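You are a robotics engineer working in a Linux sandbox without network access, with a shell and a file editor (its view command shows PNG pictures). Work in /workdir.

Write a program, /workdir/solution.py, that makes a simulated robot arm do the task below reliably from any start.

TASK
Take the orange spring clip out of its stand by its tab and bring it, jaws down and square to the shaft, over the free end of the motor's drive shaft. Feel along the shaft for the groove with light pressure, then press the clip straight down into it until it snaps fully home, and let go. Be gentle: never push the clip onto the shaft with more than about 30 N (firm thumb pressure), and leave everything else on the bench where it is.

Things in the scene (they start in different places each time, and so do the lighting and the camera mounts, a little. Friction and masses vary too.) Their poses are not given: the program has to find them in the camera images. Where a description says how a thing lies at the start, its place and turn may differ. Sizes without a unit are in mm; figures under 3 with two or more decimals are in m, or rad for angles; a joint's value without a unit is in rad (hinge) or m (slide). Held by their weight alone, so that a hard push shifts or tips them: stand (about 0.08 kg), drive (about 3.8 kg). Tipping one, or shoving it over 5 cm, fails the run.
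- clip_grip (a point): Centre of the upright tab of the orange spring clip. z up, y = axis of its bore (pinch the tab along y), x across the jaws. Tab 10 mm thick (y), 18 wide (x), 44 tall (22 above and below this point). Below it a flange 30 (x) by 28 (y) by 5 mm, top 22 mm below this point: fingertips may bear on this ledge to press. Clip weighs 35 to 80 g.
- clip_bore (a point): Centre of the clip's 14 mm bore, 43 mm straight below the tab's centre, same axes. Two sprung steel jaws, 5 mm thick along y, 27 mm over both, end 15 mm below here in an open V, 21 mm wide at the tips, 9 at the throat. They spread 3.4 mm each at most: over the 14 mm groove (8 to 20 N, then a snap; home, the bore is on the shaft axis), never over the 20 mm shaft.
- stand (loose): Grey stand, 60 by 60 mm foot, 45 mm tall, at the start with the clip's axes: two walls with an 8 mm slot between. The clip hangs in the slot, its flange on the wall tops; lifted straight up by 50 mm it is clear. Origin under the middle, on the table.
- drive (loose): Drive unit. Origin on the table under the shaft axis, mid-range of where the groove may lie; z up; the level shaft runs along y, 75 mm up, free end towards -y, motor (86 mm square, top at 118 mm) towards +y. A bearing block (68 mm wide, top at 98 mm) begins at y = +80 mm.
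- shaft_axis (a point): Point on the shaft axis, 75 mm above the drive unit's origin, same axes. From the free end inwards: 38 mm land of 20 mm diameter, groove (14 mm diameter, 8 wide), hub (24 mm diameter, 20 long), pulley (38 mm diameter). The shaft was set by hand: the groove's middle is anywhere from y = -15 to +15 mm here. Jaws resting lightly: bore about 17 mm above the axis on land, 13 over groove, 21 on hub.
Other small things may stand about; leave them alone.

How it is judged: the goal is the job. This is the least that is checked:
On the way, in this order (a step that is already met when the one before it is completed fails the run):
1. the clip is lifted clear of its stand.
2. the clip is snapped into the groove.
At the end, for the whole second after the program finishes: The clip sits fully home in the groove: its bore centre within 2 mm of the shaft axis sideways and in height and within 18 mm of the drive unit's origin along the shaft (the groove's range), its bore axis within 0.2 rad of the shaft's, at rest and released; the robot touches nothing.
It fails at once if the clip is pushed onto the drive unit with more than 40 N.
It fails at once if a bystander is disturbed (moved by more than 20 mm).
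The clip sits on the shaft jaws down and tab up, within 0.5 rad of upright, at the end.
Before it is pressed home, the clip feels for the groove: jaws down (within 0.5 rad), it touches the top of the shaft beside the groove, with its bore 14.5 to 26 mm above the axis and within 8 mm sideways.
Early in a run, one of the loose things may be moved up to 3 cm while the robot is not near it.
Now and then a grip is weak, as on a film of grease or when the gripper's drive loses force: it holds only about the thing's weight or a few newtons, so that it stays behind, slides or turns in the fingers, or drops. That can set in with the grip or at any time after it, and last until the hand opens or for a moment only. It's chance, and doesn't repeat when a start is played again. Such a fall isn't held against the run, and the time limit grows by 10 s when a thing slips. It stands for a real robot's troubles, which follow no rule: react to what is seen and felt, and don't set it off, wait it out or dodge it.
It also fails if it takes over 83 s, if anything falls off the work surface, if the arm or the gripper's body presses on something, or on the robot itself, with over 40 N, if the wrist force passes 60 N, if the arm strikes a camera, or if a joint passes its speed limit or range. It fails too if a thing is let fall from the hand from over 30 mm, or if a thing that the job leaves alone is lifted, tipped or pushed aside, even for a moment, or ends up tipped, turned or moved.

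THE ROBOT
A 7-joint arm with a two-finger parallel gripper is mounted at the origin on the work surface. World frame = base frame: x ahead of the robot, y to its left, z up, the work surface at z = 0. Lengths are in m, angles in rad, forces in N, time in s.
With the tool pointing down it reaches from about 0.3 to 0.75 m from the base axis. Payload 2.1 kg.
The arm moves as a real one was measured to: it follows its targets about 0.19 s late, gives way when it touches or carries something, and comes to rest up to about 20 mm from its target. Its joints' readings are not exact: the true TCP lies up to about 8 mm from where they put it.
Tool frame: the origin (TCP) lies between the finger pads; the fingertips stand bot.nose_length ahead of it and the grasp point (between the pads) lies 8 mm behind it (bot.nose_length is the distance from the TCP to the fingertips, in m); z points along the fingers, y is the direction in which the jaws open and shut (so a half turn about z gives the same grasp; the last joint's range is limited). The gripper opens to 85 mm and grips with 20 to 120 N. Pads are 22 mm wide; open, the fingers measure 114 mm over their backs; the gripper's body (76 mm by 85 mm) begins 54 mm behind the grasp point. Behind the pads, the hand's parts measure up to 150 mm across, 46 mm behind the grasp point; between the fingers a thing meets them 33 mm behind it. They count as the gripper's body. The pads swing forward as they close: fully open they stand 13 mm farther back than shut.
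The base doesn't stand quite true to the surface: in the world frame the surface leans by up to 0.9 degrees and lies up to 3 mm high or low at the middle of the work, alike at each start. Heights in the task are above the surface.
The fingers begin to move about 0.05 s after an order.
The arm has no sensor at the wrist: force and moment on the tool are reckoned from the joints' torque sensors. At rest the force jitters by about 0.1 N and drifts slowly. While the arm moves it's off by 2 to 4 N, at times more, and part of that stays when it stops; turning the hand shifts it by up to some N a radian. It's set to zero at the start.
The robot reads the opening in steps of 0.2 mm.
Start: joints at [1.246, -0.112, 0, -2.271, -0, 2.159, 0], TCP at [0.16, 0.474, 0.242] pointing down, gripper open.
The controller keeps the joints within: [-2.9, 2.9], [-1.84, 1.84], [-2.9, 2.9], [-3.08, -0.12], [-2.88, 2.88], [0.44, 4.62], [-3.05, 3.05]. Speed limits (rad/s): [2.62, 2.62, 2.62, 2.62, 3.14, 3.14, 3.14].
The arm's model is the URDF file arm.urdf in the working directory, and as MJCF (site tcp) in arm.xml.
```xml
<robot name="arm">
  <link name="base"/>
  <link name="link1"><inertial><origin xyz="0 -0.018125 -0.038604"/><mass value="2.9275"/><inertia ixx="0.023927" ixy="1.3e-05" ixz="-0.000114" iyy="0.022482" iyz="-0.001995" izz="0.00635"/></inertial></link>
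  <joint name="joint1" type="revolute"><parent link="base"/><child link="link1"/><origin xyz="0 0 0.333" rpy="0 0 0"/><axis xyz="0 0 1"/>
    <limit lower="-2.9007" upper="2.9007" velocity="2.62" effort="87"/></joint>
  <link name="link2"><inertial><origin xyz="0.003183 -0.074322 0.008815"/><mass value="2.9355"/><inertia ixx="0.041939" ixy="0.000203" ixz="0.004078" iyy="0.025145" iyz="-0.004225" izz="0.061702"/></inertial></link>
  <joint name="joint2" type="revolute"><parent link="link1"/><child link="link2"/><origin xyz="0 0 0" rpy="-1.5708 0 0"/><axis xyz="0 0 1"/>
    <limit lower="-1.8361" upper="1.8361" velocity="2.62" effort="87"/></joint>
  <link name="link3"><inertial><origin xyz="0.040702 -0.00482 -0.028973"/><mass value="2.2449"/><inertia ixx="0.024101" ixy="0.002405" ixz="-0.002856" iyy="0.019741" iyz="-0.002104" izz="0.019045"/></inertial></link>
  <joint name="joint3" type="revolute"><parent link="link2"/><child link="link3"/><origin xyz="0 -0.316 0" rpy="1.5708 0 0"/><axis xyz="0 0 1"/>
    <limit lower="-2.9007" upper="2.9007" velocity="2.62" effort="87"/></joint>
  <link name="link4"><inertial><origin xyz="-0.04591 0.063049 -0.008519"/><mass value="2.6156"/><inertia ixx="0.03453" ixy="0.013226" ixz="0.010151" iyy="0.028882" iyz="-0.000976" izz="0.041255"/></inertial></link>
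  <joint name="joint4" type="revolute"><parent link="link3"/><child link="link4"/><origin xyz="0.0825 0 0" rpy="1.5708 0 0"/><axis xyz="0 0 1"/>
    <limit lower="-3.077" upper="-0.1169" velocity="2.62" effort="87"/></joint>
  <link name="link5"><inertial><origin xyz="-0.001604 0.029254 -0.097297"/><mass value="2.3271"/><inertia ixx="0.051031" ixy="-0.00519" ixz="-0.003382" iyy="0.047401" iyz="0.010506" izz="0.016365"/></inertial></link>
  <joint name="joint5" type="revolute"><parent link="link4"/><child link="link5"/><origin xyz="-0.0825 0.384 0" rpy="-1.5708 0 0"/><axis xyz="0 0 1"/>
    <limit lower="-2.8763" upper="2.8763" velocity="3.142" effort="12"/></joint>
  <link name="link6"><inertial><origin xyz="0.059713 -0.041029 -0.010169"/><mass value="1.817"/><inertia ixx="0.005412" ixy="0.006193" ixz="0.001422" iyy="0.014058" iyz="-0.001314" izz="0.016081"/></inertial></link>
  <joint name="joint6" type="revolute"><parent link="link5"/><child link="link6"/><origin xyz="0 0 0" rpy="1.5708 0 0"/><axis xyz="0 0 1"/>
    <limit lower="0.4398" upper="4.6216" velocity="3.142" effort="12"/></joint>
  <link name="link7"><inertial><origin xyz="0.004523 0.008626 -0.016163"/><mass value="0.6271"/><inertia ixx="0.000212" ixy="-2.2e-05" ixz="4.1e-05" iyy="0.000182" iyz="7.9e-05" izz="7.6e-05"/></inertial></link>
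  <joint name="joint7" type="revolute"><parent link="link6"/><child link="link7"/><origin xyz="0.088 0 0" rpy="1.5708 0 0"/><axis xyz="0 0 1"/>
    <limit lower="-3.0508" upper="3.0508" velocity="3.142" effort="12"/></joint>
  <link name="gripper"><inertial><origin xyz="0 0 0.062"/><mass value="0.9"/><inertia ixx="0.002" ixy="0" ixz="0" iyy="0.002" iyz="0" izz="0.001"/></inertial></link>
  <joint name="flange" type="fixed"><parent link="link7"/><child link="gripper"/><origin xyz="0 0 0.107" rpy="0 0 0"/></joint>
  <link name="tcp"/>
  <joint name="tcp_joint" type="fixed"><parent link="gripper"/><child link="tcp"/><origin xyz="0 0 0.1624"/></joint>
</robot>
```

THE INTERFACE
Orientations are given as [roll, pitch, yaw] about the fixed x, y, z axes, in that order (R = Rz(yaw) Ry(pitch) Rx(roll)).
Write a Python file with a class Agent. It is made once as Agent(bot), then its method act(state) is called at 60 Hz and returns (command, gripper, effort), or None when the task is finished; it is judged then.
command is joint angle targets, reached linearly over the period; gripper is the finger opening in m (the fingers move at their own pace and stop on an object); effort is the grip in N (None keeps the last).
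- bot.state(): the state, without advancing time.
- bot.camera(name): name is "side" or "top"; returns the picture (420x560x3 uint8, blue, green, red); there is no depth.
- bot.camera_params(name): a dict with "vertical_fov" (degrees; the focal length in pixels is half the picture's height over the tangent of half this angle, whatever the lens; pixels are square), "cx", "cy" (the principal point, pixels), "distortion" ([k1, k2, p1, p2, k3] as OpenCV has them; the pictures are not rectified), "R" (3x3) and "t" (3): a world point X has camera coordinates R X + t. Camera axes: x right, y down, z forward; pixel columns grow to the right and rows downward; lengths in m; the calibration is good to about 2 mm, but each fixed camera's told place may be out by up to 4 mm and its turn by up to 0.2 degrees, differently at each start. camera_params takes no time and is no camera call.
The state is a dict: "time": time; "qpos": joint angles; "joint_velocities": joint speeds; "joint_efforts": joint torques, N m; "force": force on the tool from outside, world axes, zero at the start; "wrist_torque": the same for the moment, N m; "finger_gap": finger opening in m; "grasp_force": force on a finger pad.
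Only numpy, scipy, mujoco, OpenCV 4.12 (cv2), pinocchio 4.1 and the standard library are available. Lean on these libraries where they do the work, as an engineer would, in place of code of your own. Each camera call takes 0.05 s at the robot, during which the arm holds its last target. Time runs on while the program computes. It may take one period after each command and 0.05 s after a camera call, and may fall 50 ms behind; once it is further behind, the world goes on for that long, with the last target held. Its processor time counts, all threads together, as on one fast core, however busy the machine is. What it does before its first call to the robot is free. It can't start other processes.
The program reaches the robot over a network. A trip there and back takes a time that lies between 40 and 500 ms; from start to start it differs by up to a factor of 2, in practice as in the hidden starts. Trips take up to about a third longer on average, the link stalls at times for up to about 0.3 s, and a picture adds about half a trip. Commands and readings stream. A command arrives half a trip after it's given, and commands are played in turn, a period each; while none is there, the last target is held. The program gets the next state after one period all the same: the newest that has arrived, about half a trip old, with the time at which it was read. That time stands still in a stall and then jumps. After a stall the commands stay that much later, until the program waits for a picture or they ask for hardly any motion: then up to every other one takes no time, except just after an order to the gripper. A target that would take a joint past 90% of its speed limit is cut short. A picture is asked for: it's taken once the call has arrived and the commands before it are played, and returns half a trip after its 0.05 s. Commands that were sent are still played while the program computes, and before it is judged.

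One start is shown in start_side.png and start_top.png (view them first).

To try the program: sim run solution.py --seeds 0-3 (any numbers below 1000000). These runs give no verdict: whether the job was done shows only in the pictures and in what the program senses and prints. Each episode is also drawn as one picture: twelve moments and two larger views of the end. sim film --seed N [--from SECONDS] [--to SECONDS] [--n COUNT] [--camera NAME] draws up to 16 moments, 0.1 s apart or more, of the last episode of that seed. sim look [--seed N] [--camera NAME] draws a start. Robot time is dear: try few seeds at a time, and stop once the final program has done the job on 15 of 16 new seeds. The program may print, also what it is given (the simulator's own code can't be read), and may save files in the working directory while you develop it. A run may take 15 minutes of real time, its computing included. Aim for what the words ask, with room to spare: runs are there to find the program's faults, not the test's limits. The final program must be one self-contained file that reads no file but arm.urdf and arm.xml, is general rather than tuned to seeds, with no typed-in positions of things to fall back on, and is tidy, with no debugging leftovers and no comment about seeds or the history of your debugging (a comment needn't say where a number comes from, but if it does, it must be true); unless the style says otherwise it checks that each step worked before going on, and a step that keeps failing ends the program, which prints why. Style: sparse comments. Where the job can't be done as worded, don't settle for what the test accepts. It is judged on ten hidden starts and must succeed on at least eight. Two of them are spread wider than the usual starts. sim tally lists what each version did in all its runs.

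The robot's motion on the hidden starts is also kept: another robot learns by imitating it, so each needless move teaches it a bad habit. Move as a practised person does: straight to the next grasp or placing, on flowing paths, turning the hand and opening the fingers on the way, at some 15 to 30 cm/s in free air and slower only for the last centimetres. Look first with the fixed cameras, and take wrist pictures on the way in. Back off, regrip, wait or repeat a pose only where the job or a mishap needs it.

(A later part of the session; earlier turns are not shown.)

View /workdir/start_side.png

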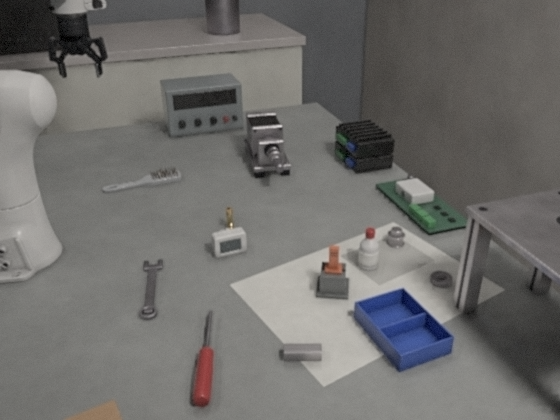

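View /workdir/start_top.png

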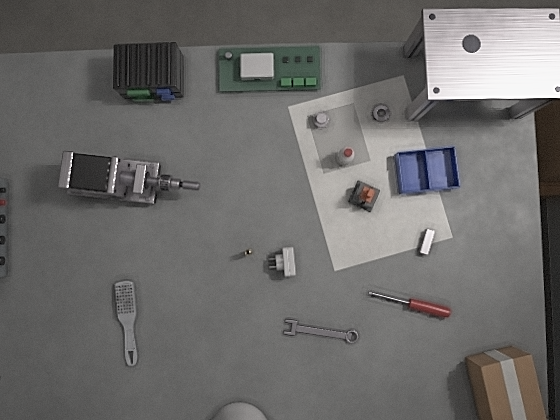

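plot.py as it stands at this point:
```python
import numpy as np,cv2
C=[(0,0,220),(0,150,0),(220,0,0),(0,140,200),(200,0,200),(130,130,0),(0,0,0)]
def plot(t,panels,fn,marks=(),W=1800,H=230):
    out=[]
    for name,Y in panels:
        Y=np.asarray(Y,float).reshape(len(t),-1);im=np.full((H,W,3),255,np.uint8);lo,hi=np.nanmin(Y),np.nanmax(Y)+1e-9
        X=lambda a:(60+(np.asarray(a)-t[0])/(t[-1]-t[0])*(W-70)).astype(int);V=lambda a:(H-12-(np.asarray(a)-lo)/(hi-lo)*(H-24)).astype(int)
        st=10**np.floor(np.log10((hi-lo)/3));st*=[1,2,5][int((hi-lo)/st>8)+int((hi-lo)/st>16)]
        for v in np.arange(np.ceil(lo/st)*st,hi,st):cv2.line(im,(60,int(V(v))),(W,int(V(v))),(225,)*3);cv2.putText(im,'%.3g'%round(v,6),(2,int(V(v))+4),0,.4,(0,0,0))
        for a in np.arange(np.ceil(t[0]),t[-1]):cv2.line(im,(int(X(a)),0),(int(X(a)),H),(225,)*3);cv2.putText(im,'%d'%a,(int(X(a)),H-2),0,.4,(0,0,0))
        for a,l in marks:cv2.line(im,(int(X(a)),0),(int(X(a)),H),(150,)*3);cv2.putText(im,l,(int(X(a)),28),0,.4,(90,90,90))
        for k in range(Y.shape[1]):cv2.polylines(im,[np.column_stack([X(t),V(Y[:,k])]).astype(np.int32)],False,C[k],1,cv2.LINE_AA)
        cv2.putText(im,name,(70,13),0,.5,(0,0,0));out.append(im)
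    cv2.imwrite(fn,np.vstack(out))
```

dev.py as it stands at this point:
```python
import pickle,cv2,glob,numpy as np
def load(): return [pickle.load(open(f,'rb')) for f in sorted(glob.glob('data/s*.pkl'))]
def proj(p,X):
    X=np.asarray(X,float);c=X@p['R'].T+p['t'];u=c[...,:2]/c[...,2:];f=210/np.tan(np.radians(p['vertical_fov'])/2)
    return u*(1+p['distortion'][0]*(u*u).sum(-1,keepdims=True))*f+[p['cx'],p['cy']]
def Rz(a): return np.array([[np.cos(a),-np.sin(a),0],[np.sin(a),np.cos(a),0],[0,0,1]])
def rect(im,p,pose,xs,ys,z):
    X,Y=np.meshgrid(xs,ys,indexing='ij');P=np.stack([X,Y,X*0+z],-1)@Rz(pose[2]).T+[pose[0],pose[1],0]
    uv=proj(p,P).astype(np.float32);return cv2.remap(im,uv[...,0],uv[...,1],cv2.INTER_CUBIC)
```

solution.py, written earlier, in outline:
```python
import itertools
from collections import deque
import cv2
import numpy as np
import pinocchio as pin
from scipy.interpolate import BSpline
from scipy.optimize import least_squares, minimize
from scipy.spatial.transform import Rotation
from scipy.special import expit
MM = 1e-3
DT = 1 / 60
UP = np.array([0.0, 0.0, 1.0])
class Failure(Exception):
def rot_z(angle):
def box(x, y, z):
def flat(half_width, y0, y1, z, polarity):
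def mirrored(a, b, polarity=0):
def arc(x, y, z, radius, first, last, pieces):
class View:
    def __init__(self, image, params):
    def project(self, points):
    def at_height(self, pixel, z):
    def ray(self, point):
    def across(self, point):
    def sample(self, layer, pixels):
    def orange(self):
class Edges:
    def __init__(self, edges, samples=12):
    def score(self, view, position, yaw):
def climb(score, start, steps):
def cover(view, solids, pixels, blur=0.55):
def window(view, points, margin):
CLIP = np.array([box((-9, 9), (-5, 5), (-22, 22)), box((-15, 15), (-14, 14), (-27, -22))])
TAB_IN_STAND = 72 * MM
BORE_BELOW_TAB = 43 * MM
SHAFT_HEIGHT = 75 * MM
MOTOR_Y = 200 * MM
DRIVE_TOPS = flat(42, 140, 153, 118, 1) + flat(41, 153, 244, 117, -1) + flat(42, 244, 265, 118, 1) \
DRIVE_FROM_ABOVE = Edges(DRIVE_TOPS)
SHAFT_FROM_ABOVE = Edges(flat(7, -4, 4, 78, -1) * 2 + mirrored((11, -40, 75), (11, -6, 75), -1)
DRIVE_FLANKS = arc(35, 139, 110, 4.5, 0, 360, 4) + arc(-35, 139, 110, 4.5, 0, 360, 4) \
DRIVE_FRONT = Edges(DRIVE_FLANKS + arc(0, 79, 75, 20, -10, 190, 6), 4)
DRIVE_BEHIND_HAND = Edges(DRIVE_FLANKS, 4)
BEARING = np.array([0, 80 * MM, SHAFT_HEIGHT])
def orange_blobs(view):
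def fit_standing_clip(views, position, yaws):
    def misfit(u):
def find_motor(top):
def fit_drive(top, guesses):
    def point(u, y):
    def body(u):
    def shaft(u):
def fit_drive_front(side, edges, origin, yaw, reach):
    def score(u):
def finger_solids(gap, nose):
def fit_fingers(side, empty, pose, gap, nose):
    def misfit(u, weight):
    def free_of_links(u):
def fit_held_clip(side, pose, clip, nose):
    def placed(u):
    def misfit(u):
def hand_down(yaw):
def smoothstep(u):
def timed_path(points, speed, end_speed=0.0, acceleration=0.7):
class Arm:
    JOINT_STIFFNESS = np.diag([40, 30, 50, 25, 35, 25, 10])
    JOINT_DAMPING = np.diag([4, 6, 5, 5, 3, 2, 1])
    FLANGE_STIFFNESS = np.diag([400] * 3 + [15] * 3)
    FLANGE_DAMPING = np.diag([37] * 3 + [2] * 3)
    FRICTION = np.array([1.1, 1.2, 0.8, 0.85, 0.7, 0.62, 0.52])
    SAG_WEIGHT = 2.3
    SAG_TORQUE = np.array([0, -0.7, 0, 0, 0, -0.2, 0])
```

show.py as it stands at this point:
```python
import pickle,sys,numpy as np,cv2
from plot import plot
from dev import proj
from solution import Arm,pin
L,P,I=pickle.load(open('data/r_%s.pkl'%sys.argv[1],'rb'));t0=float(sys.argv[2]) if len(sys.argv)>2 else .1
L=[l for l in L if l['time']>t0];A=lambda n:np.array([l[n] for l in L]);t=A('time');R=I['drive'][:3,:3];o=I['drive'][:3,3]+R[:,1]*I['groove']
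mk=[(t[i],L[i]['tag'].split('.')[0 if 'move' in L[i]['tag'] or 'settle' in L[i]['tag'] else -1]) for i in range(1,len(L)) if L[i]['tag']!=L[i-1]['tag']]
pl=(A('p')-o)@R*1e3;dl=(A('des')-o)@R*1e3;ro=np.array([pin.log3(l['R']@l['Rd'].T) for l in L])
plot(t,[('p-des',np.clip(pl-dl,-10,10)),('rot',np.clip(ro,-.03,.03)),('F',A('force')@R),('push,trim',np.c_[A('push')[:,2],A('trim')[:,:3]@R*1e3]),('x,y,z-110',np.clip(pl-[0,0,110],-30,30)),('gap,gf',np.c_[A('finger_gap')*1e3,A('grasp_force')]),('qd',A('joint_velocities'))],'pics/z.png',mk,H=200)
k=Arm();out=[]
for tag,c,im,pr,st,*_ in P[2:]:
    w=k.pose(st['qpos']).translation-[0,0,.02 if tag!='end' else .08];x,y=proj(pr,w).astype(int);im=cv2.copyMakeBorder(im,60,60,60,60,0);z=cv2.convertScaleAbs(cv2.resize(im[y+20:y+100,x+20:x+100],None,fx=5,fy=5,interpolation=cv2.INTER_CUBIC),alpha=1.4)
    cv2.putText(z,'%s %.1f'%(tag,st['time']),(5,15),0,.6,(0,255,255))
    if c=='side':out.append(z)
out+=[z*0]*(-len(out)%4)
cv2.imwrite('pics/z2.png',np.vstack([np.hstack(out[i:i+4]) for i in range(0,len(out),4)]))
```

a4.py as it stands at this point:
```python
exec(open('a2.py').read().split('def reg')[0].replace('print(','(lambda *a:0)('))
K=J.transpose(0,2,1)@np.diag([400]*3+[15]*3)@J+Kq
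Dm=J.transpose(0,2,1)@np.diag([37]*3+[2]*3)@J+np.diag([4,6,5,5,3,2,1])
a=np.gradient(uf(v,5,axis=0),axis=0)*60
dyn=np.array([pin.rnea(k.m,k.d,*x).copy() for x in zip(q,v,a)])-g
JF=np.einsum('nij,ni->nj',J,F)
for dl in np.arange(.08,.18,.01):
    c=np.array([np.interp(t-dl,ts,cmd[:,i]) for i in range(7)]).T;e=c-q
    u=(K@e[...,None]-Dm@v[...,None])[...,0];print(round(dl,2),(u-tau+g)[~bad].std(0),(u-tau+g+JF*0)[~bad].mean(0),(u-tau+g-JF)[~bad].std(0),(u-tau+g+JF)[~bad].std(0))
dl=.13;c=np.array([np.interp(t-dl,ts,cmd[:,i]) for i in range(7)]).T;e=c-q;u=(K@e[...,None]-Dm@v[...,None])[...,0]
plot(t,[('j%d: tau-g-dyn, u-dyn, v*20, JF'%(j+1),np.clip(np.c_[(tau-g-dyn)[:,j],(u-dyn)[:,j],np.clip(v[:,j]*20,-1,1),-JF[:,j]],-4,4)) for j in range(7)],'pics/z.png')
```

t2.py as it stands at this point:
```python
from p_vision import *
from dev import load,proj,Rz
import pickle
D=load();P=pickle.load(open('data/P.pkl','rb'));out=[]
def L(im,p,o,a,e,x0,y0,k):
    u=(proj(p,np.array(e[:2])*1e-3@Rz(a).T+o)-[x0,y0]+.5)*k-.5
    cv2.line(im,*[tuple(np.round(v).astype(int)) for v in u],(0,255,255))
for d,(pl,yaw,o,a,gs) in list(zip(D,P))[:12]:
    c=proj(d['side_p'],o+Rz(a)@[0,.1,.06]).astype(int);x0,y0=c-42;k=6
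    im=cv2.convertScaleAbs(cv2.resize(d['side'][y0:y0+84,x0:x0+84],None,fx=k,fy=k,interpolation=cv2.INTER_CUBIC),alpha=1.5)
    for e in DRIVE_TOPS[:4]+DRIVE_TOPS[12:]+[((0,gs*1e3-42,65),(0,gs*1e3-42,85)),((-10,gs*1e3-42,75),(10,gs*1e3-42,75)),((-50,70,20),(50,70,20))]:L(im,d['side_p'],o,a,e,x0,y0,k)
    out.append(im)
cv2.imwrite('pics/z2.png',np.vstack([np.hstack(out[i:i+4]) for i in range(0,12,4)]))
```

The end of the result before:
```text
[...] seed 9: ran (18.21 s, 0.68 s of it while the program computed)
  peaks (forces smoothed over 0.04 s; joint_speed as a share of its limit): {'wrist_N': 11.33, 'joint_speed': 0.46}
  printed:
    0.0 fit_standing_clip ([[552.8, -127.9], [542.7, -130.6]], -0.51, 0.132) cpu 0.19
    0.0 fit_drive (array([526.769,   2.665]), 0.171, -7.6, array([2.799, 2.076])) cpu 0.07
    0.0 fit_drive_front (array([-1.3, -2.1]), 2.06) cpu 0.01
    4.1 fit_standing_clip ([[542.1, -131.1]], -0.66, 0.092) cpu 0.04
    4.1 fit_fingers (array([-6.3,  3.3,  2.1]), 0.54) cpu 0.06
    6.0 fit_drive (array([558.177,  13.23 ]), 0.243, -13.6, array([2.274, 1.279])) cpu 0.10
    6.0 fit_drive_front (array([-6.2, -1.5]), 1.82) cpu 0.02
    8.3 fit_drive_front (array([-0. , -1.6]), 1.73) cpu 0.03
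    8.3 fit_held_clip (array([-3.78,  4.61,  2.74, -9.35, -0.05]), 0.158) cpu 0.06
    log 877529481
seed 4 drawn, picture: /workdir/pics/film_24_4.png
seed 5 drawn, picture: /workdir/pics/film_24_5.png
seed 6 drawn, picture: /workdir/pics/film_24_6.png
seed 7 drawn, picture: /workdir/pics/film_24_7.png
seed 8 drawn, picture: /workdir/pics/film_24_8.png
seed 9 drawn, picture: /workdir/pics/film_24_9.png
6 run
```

```bash
cd /workdir; cat > multi.py <<'E'
import pickle,sys,numpy as np,cv2
from plot import plot
from dev import proj
from solution import Arm,pin
k=Arm();rows=[];pl_=[]
for n in sys.argv[1:]:
    L,P,I=pickle.load(open('data/r_%s.pkl'%n,'rb'));R=I['drive'][:3,:3];o=I['drive'][:3,3]+R[:,1]*I['groove']
    i0=max([i for i in range(1,len(L)) if 'touch' in L[i]['tag'] and 'touch' not in L[i-1]['tag']] or [1]);M=L[i0:];A=lambda n:np.array([l[n] for l in M]);t=A('time')
    mk=[(t[i],M[i]['tag'][:10]) for i in range(1,len(M)) if M[i]['tag']!=M[i-1]['tag']];pl=(A('p')-o)@R*1e3;pl-=[pl[0,0],0,pl[:,2].min()]
    plot(t,[(n+' xyz',np.clip(pl,-25,25))],'pics/a.png',mk,W=900,H=250);plot(t,[('F,gf/10',np.c_[A('force')@R,A('grasp_force')/10])],'pics/b.png',mk,W=900,H=250)
    pl_.append(np.hstack([cv2.imread('pics/a.png'),cv2.imread('pics/b.png')]));out=[]
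    for tag,c,im,pr,st,*_ in P[2:]:
        if c!='side':continue
        w=k.pose(st['qpos']).translation-[0,0,.02 if tag!='end' else .09];x,y=proj(pr,w).astype(int);im=cv2.copyMakeBorder(im,60,60,60,60,0);z=cv2.convertScaleAbs(cv2.resize(im[y+28:y+92,x+28:x+92],None,fx=5,fy=5,interpolation=cv2.INTER_CUBIC),alpha=1.4)
        cv2.putText(z,'%s %.1f'%(tag,st['time']),(5,15),0,.6,(0,255,255));out.append(z)
    rows.append(np.hstack((out[-6:]+[z*0]*6)[:6]))
cv2.imwrite('pics/z.png',np.vstack(pl_));cv2.imwrite('pics/z2.png',np.vstack(rows))
E
python multi.py 607799961 811979907 484547710 94933103 937095726 877529481
```

View /workdir/pics/z.png

View /workdir/pics/z2.png

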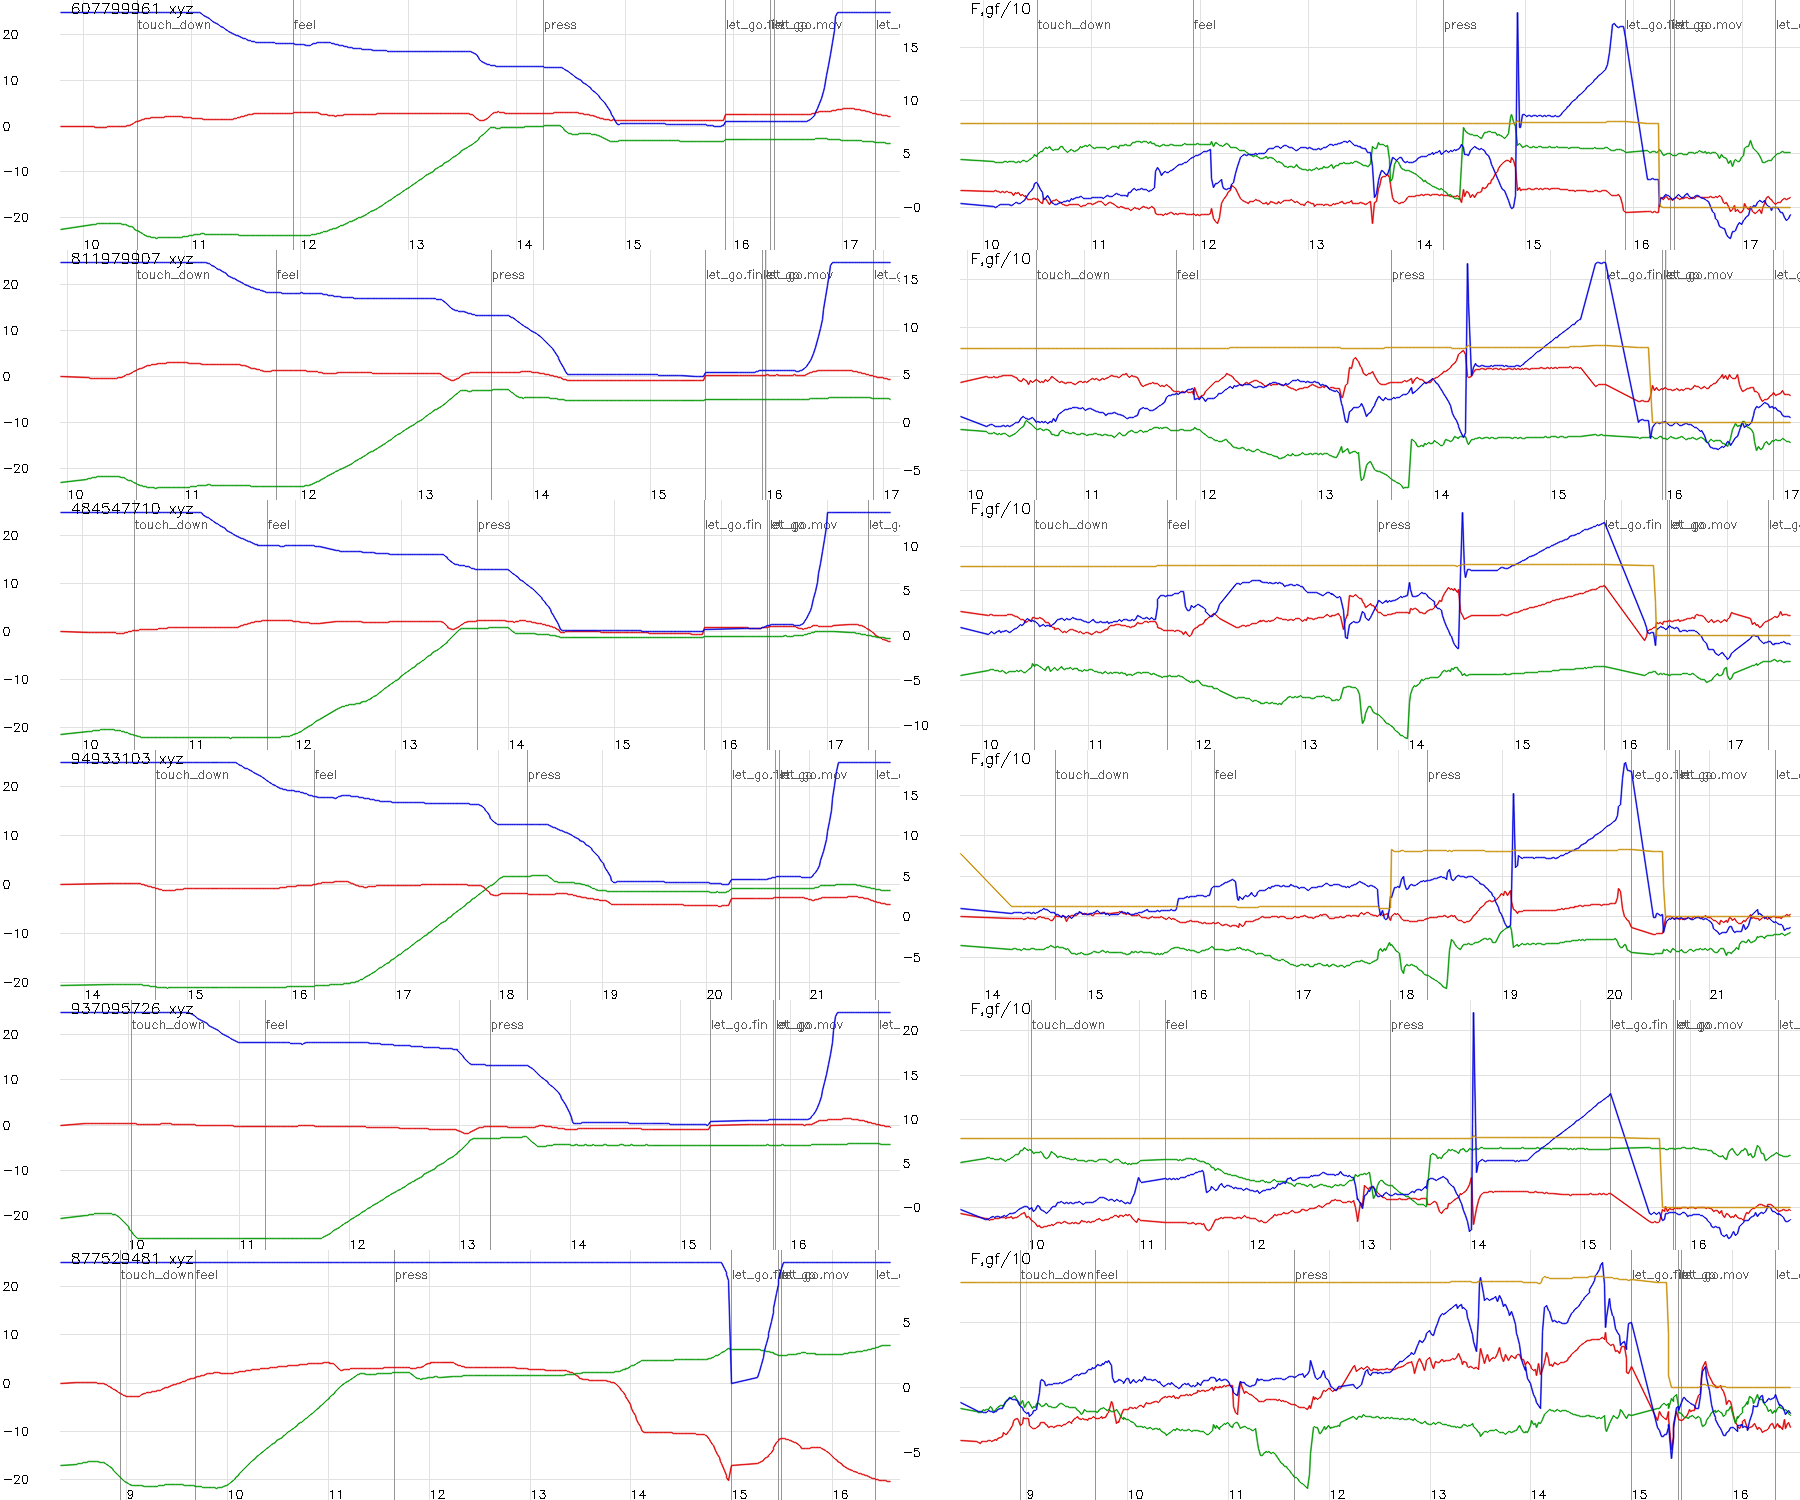

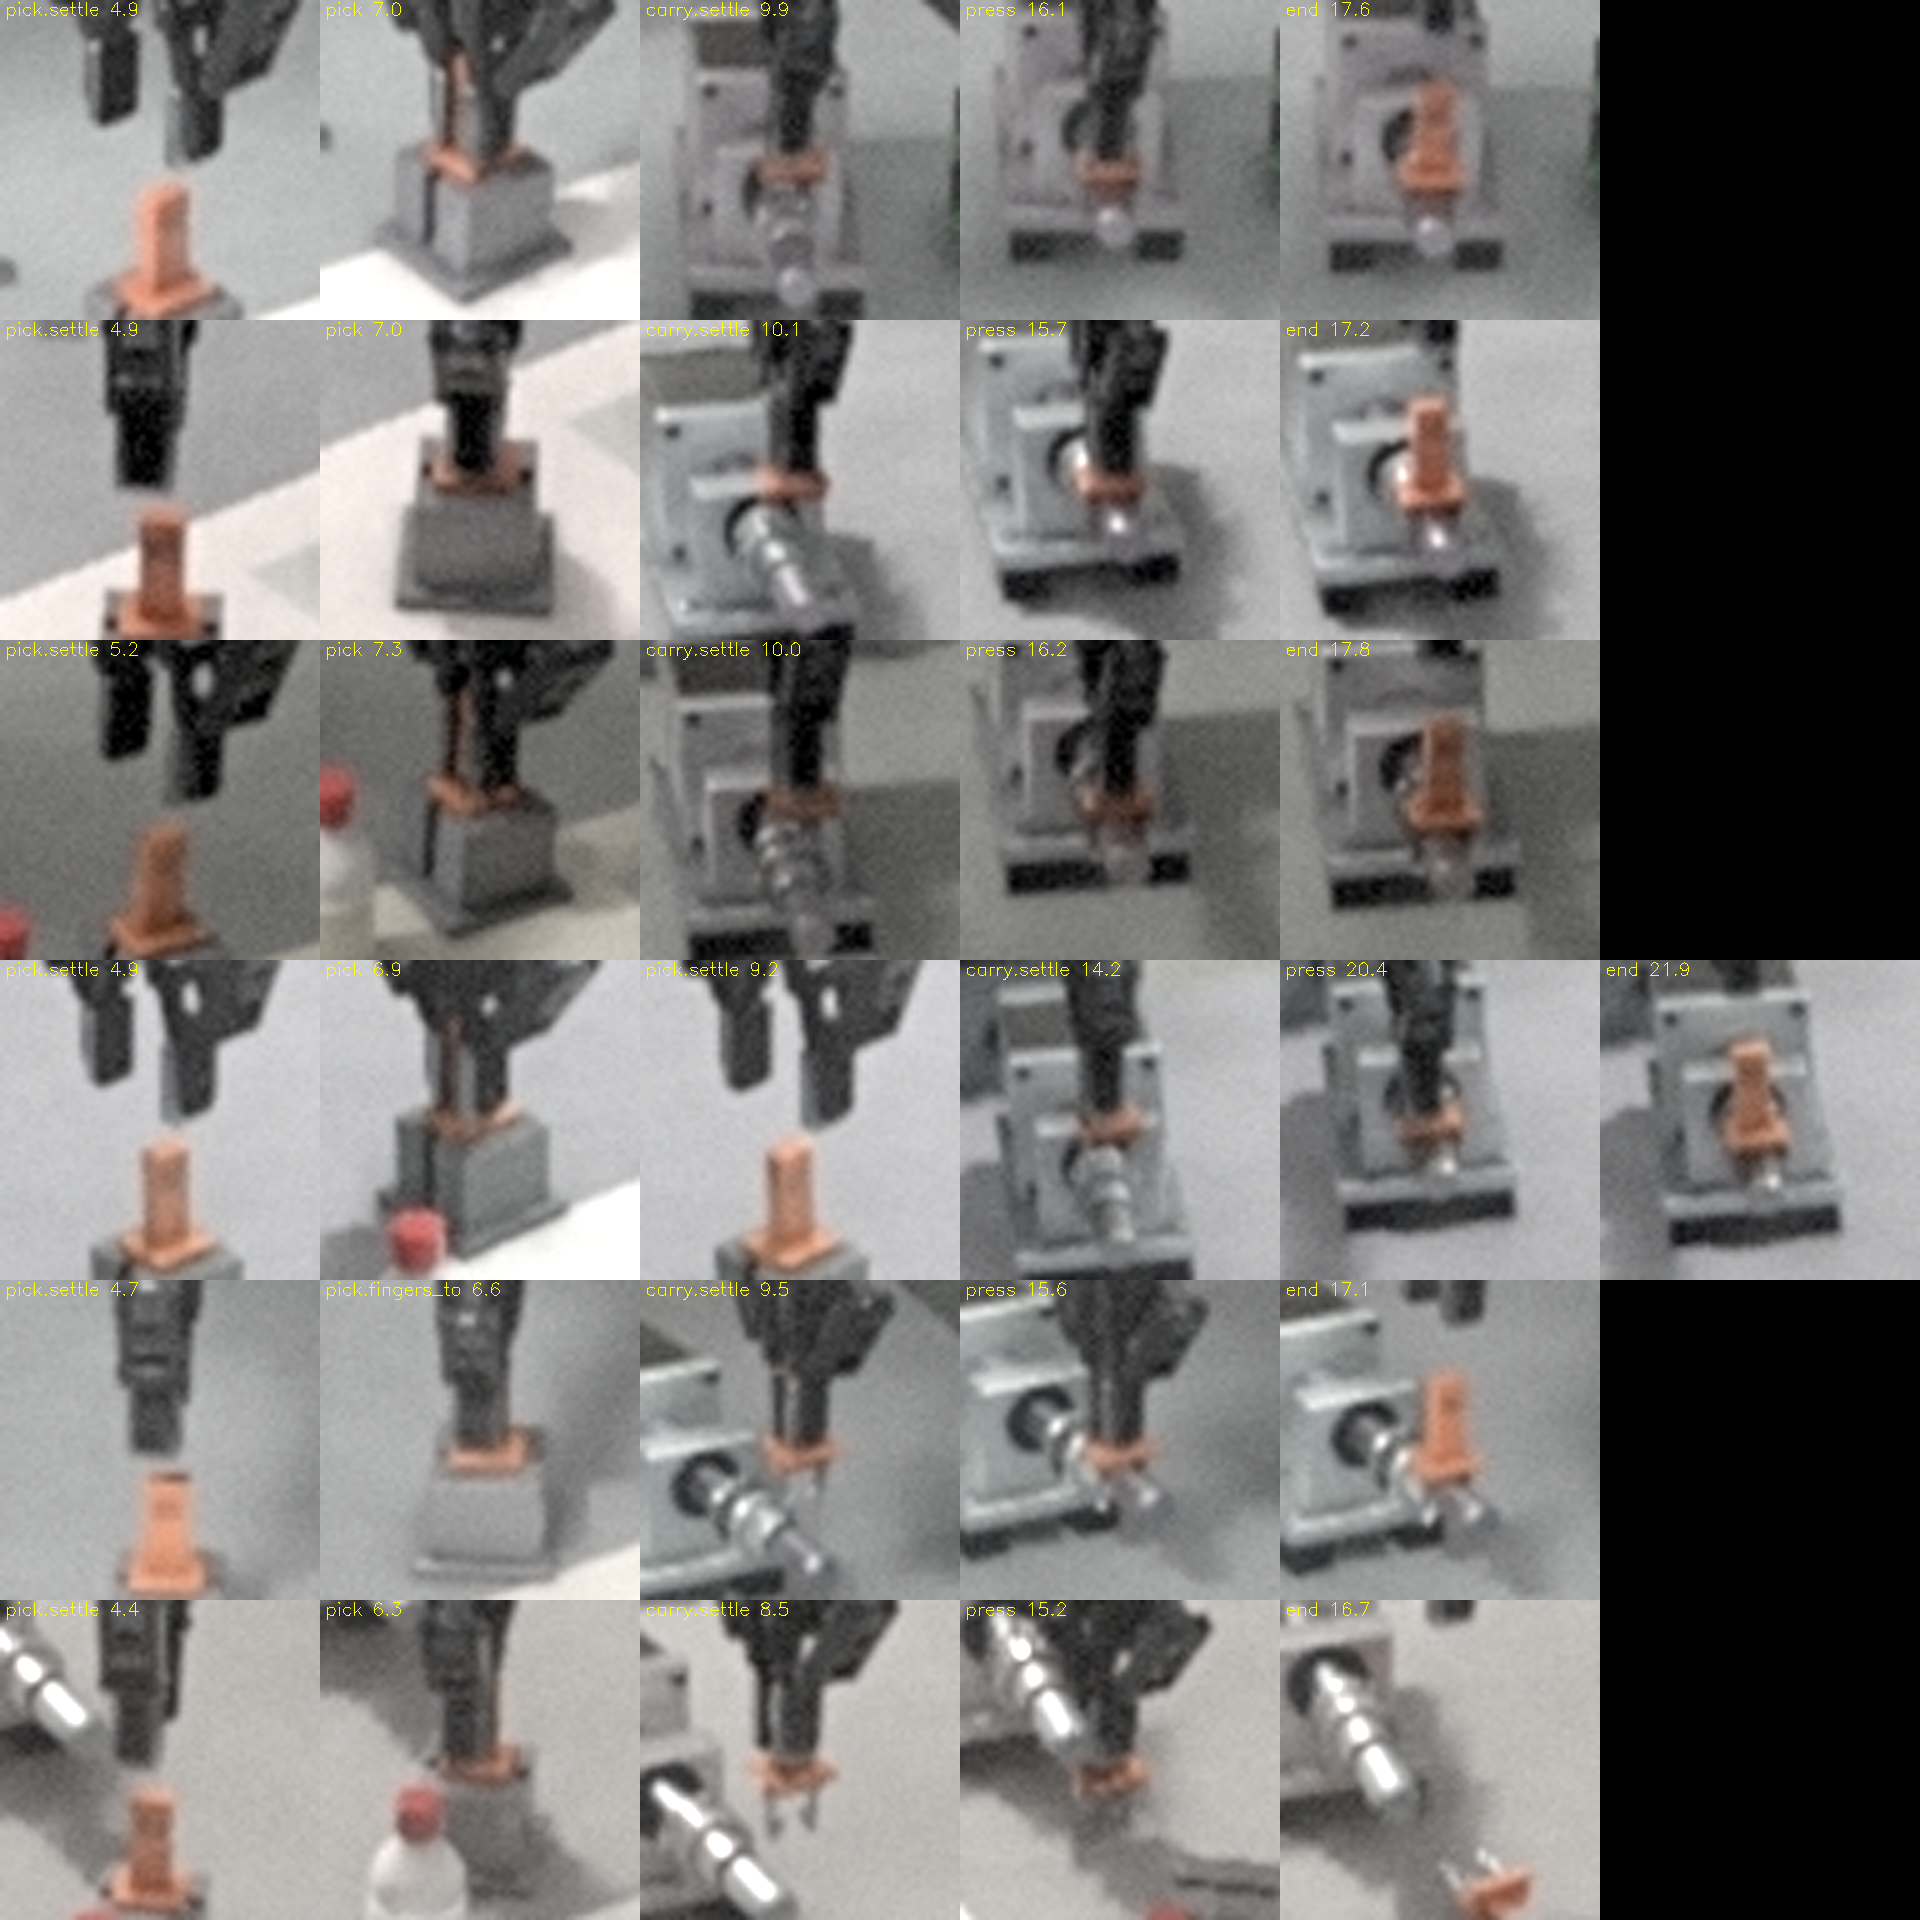

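```bash
cd /workdir; cat > a8.py <<'E'
from solution import *
import pickle,glob
np.set_printoptions(precision=1,suppress=True,linewidth=170)
k=Arm();R=['458772813','607799961','811979907','484547710','94933103','937095726','877529481'];tops=[];fs=[]
L,PP=pickle.load(open('data/exp1.pkl','rb'))
held=pin.SE3(hand_down(0),np.array([0,0,.011-.022]))
for i in (10,12,14,15,16):
    tag,c,im,pr,st=PP[i];h=k.pose(st['qpos']);r=fit_held_clip(View(im,pr),h,h*held,.011);print(tag,r[1]*[1e3,1e3,1e3,1e3,100],r[2])
for i in(5,7):
    tag,c,im,pr,st=PP[i];h=k.pose(st['qpos']);v=View(im,pr);r=fit_fingers(v,View(*PP[1][2:4]),h,st['finger_gap'],.011);print(tag,v.across(r[0])@(r[0]-h.translation)*1e3,r[1])
for n in R:
    L,P,I=pickle.load(open('data/r_%s.pkl'%n,'rb'));D=I['drive'];g=D[:3,3]+D[:3,1]*I['groove']
    home=[l for l in L if l['tag'].startswith('let_go')][0]['p'];gr=[l for l in L if l['tag']=='pick.fingers_to'][-1]['p']
    tag,c,im,pr,st,*_=P[2];h=k.pose(st['qpos']);v=View(im,pr);r=fit_fingers(v,View(*P[1][2:4]),h,st['finger_gap'],.011)
    print(n,'home-groove',(home-g)*1e3,'g',g[:2]*1e3,'grasp-clip',(gr-I['clip'])*1e3,'fing',v.across(r[0])@(r[0]-h.translation)*1e3,'dq',I['x'][:7]*1e3,'bench',I['x'][19:22]*1e3)
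    tops.append([p[2] for p in P if p[1]=='top'][1][40:340,20:440])
    x0,y0=v.project(h.translation).astype(int)-[20,20];z=cv2.convertScaleAbs(cv2.resize(im[y0:y0+40,x0:x0+40],None,fx=10,fy=10,interpolation=cv2.INTER_CUBIC),alpha=1.6)
    for b in finger_solids(st['finger_gap'],.011)[0]:
        cv2.polylines(z,[cv2.convexHull(((v.project(b@h.rotation.T+r[0])-[x0,y0]+.5)*10).astype(np.int32))],True,(0,255,255))
    fs.append(z)
tops.append(tops[0]*0);fs.append(z*0)
cv2.imwrite('pics/z.png',np.vstack([np.hstack(tops[:4]),np.hstack(tops[4:])]));cv2.imwrite('pics/z2.png',np.vstack([np.hstack(fs[:4]),np.hstack(fs[4:])]))
E
python a8.py
```

View /workdir/pics/z.png

View /workdir/pics/z2.png

```text
close [ -2.8  11.1  -1.5 -13.7   1.5] 0.18386191778377925
lift [ -3.3   8.5  -2.5 -11.8  -5.7] 0.1459102550968737
carry [ -2.2   9.1  -0.4 -14.1  -2.4] 0.16070371355197005
touch [ -1.8  10.1  -0.2 -17.    6.8] 0.1426044511298416
slide [ -0.7  11.2  -0.9 -19.9  10.2] 0.15261528806505864
hover [-3.3  3.1] 0.0902068164922796
hover [-3.7  1.6] 0.05100264755558044
458772813 home-groove [ -3.2  -2.1 109. ] g [461.6 106.1] grasp-clip [ 0.5 -2.2 -7. ] fing [-1.1 -1.3] dq [ 2.3 -0.4  2.2 -1.   0.5 -0.8 -0. ] bench [-1.9  0.6 -8.2]
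607799961 home-groove [  3.9  -4.1 111. ] g [654.6 104.1] grasp-clip [ 1.9 -4.1 -7.9] fing [-3.8  2. ] dq [ 2.9 -0.3  3.  -1.7  0.7 -1.5  0. ] bench [-1.2 -1.4  1.1]
811979907 home-groove [  2.9  -5.4 110.3] g [603.2  94.8] grasp-clip [ 2.7 -4.5 -6.9] fing [-4.4  3.7] dq [ 2.2 -1.3  2.3 -1.5  0.5 -1.6 -0. ] bench [-1.  -1.4  0.1]
484547710 home-groove [  3.9  -1.2 108.2] g [454.1  62.3] grasp-clip [ 0.  -1.8 -7.1] fing [-1.2  3.5] dq [ 1.9 -1.9  1.9 -0.2  0.5 -0.9 -0. ] bench [-1.   1.8 -6.1]
94933103 home-groove [  0.5  -1.  108.5] g [492.7 178.4] grasp-clip [ 2.4 -4.1 -6.5] fing [-6.8  2.3] dq [ 1.5 -0.8  1.5 -2.5  0.3 -2.  -0. ] bench [-1.3 -0.2 -3.7]
937095726 home-groove [  0.1  -4.5 111.7] g [659.8 143.3] grasp-clip [ 0.  -1.3 -7.4] fing [-2.4 -1.1] dq [ 2.6 -0.5  2.6 -1.1  0.7 -1.1  0. ] bench [-1.9 -2.9 -3.4]
877529481 home-groove [-24.5   1.1  57.7] g [561.4   0.1] grasp-clip [-4.4  0.1 -6.8] fing [-11.6   0.2] dq [ 1.6 -1.2  1.6 -0.5  0.4 -0.8  0. ] bench [-1.8 -0.7 -5. ]
```

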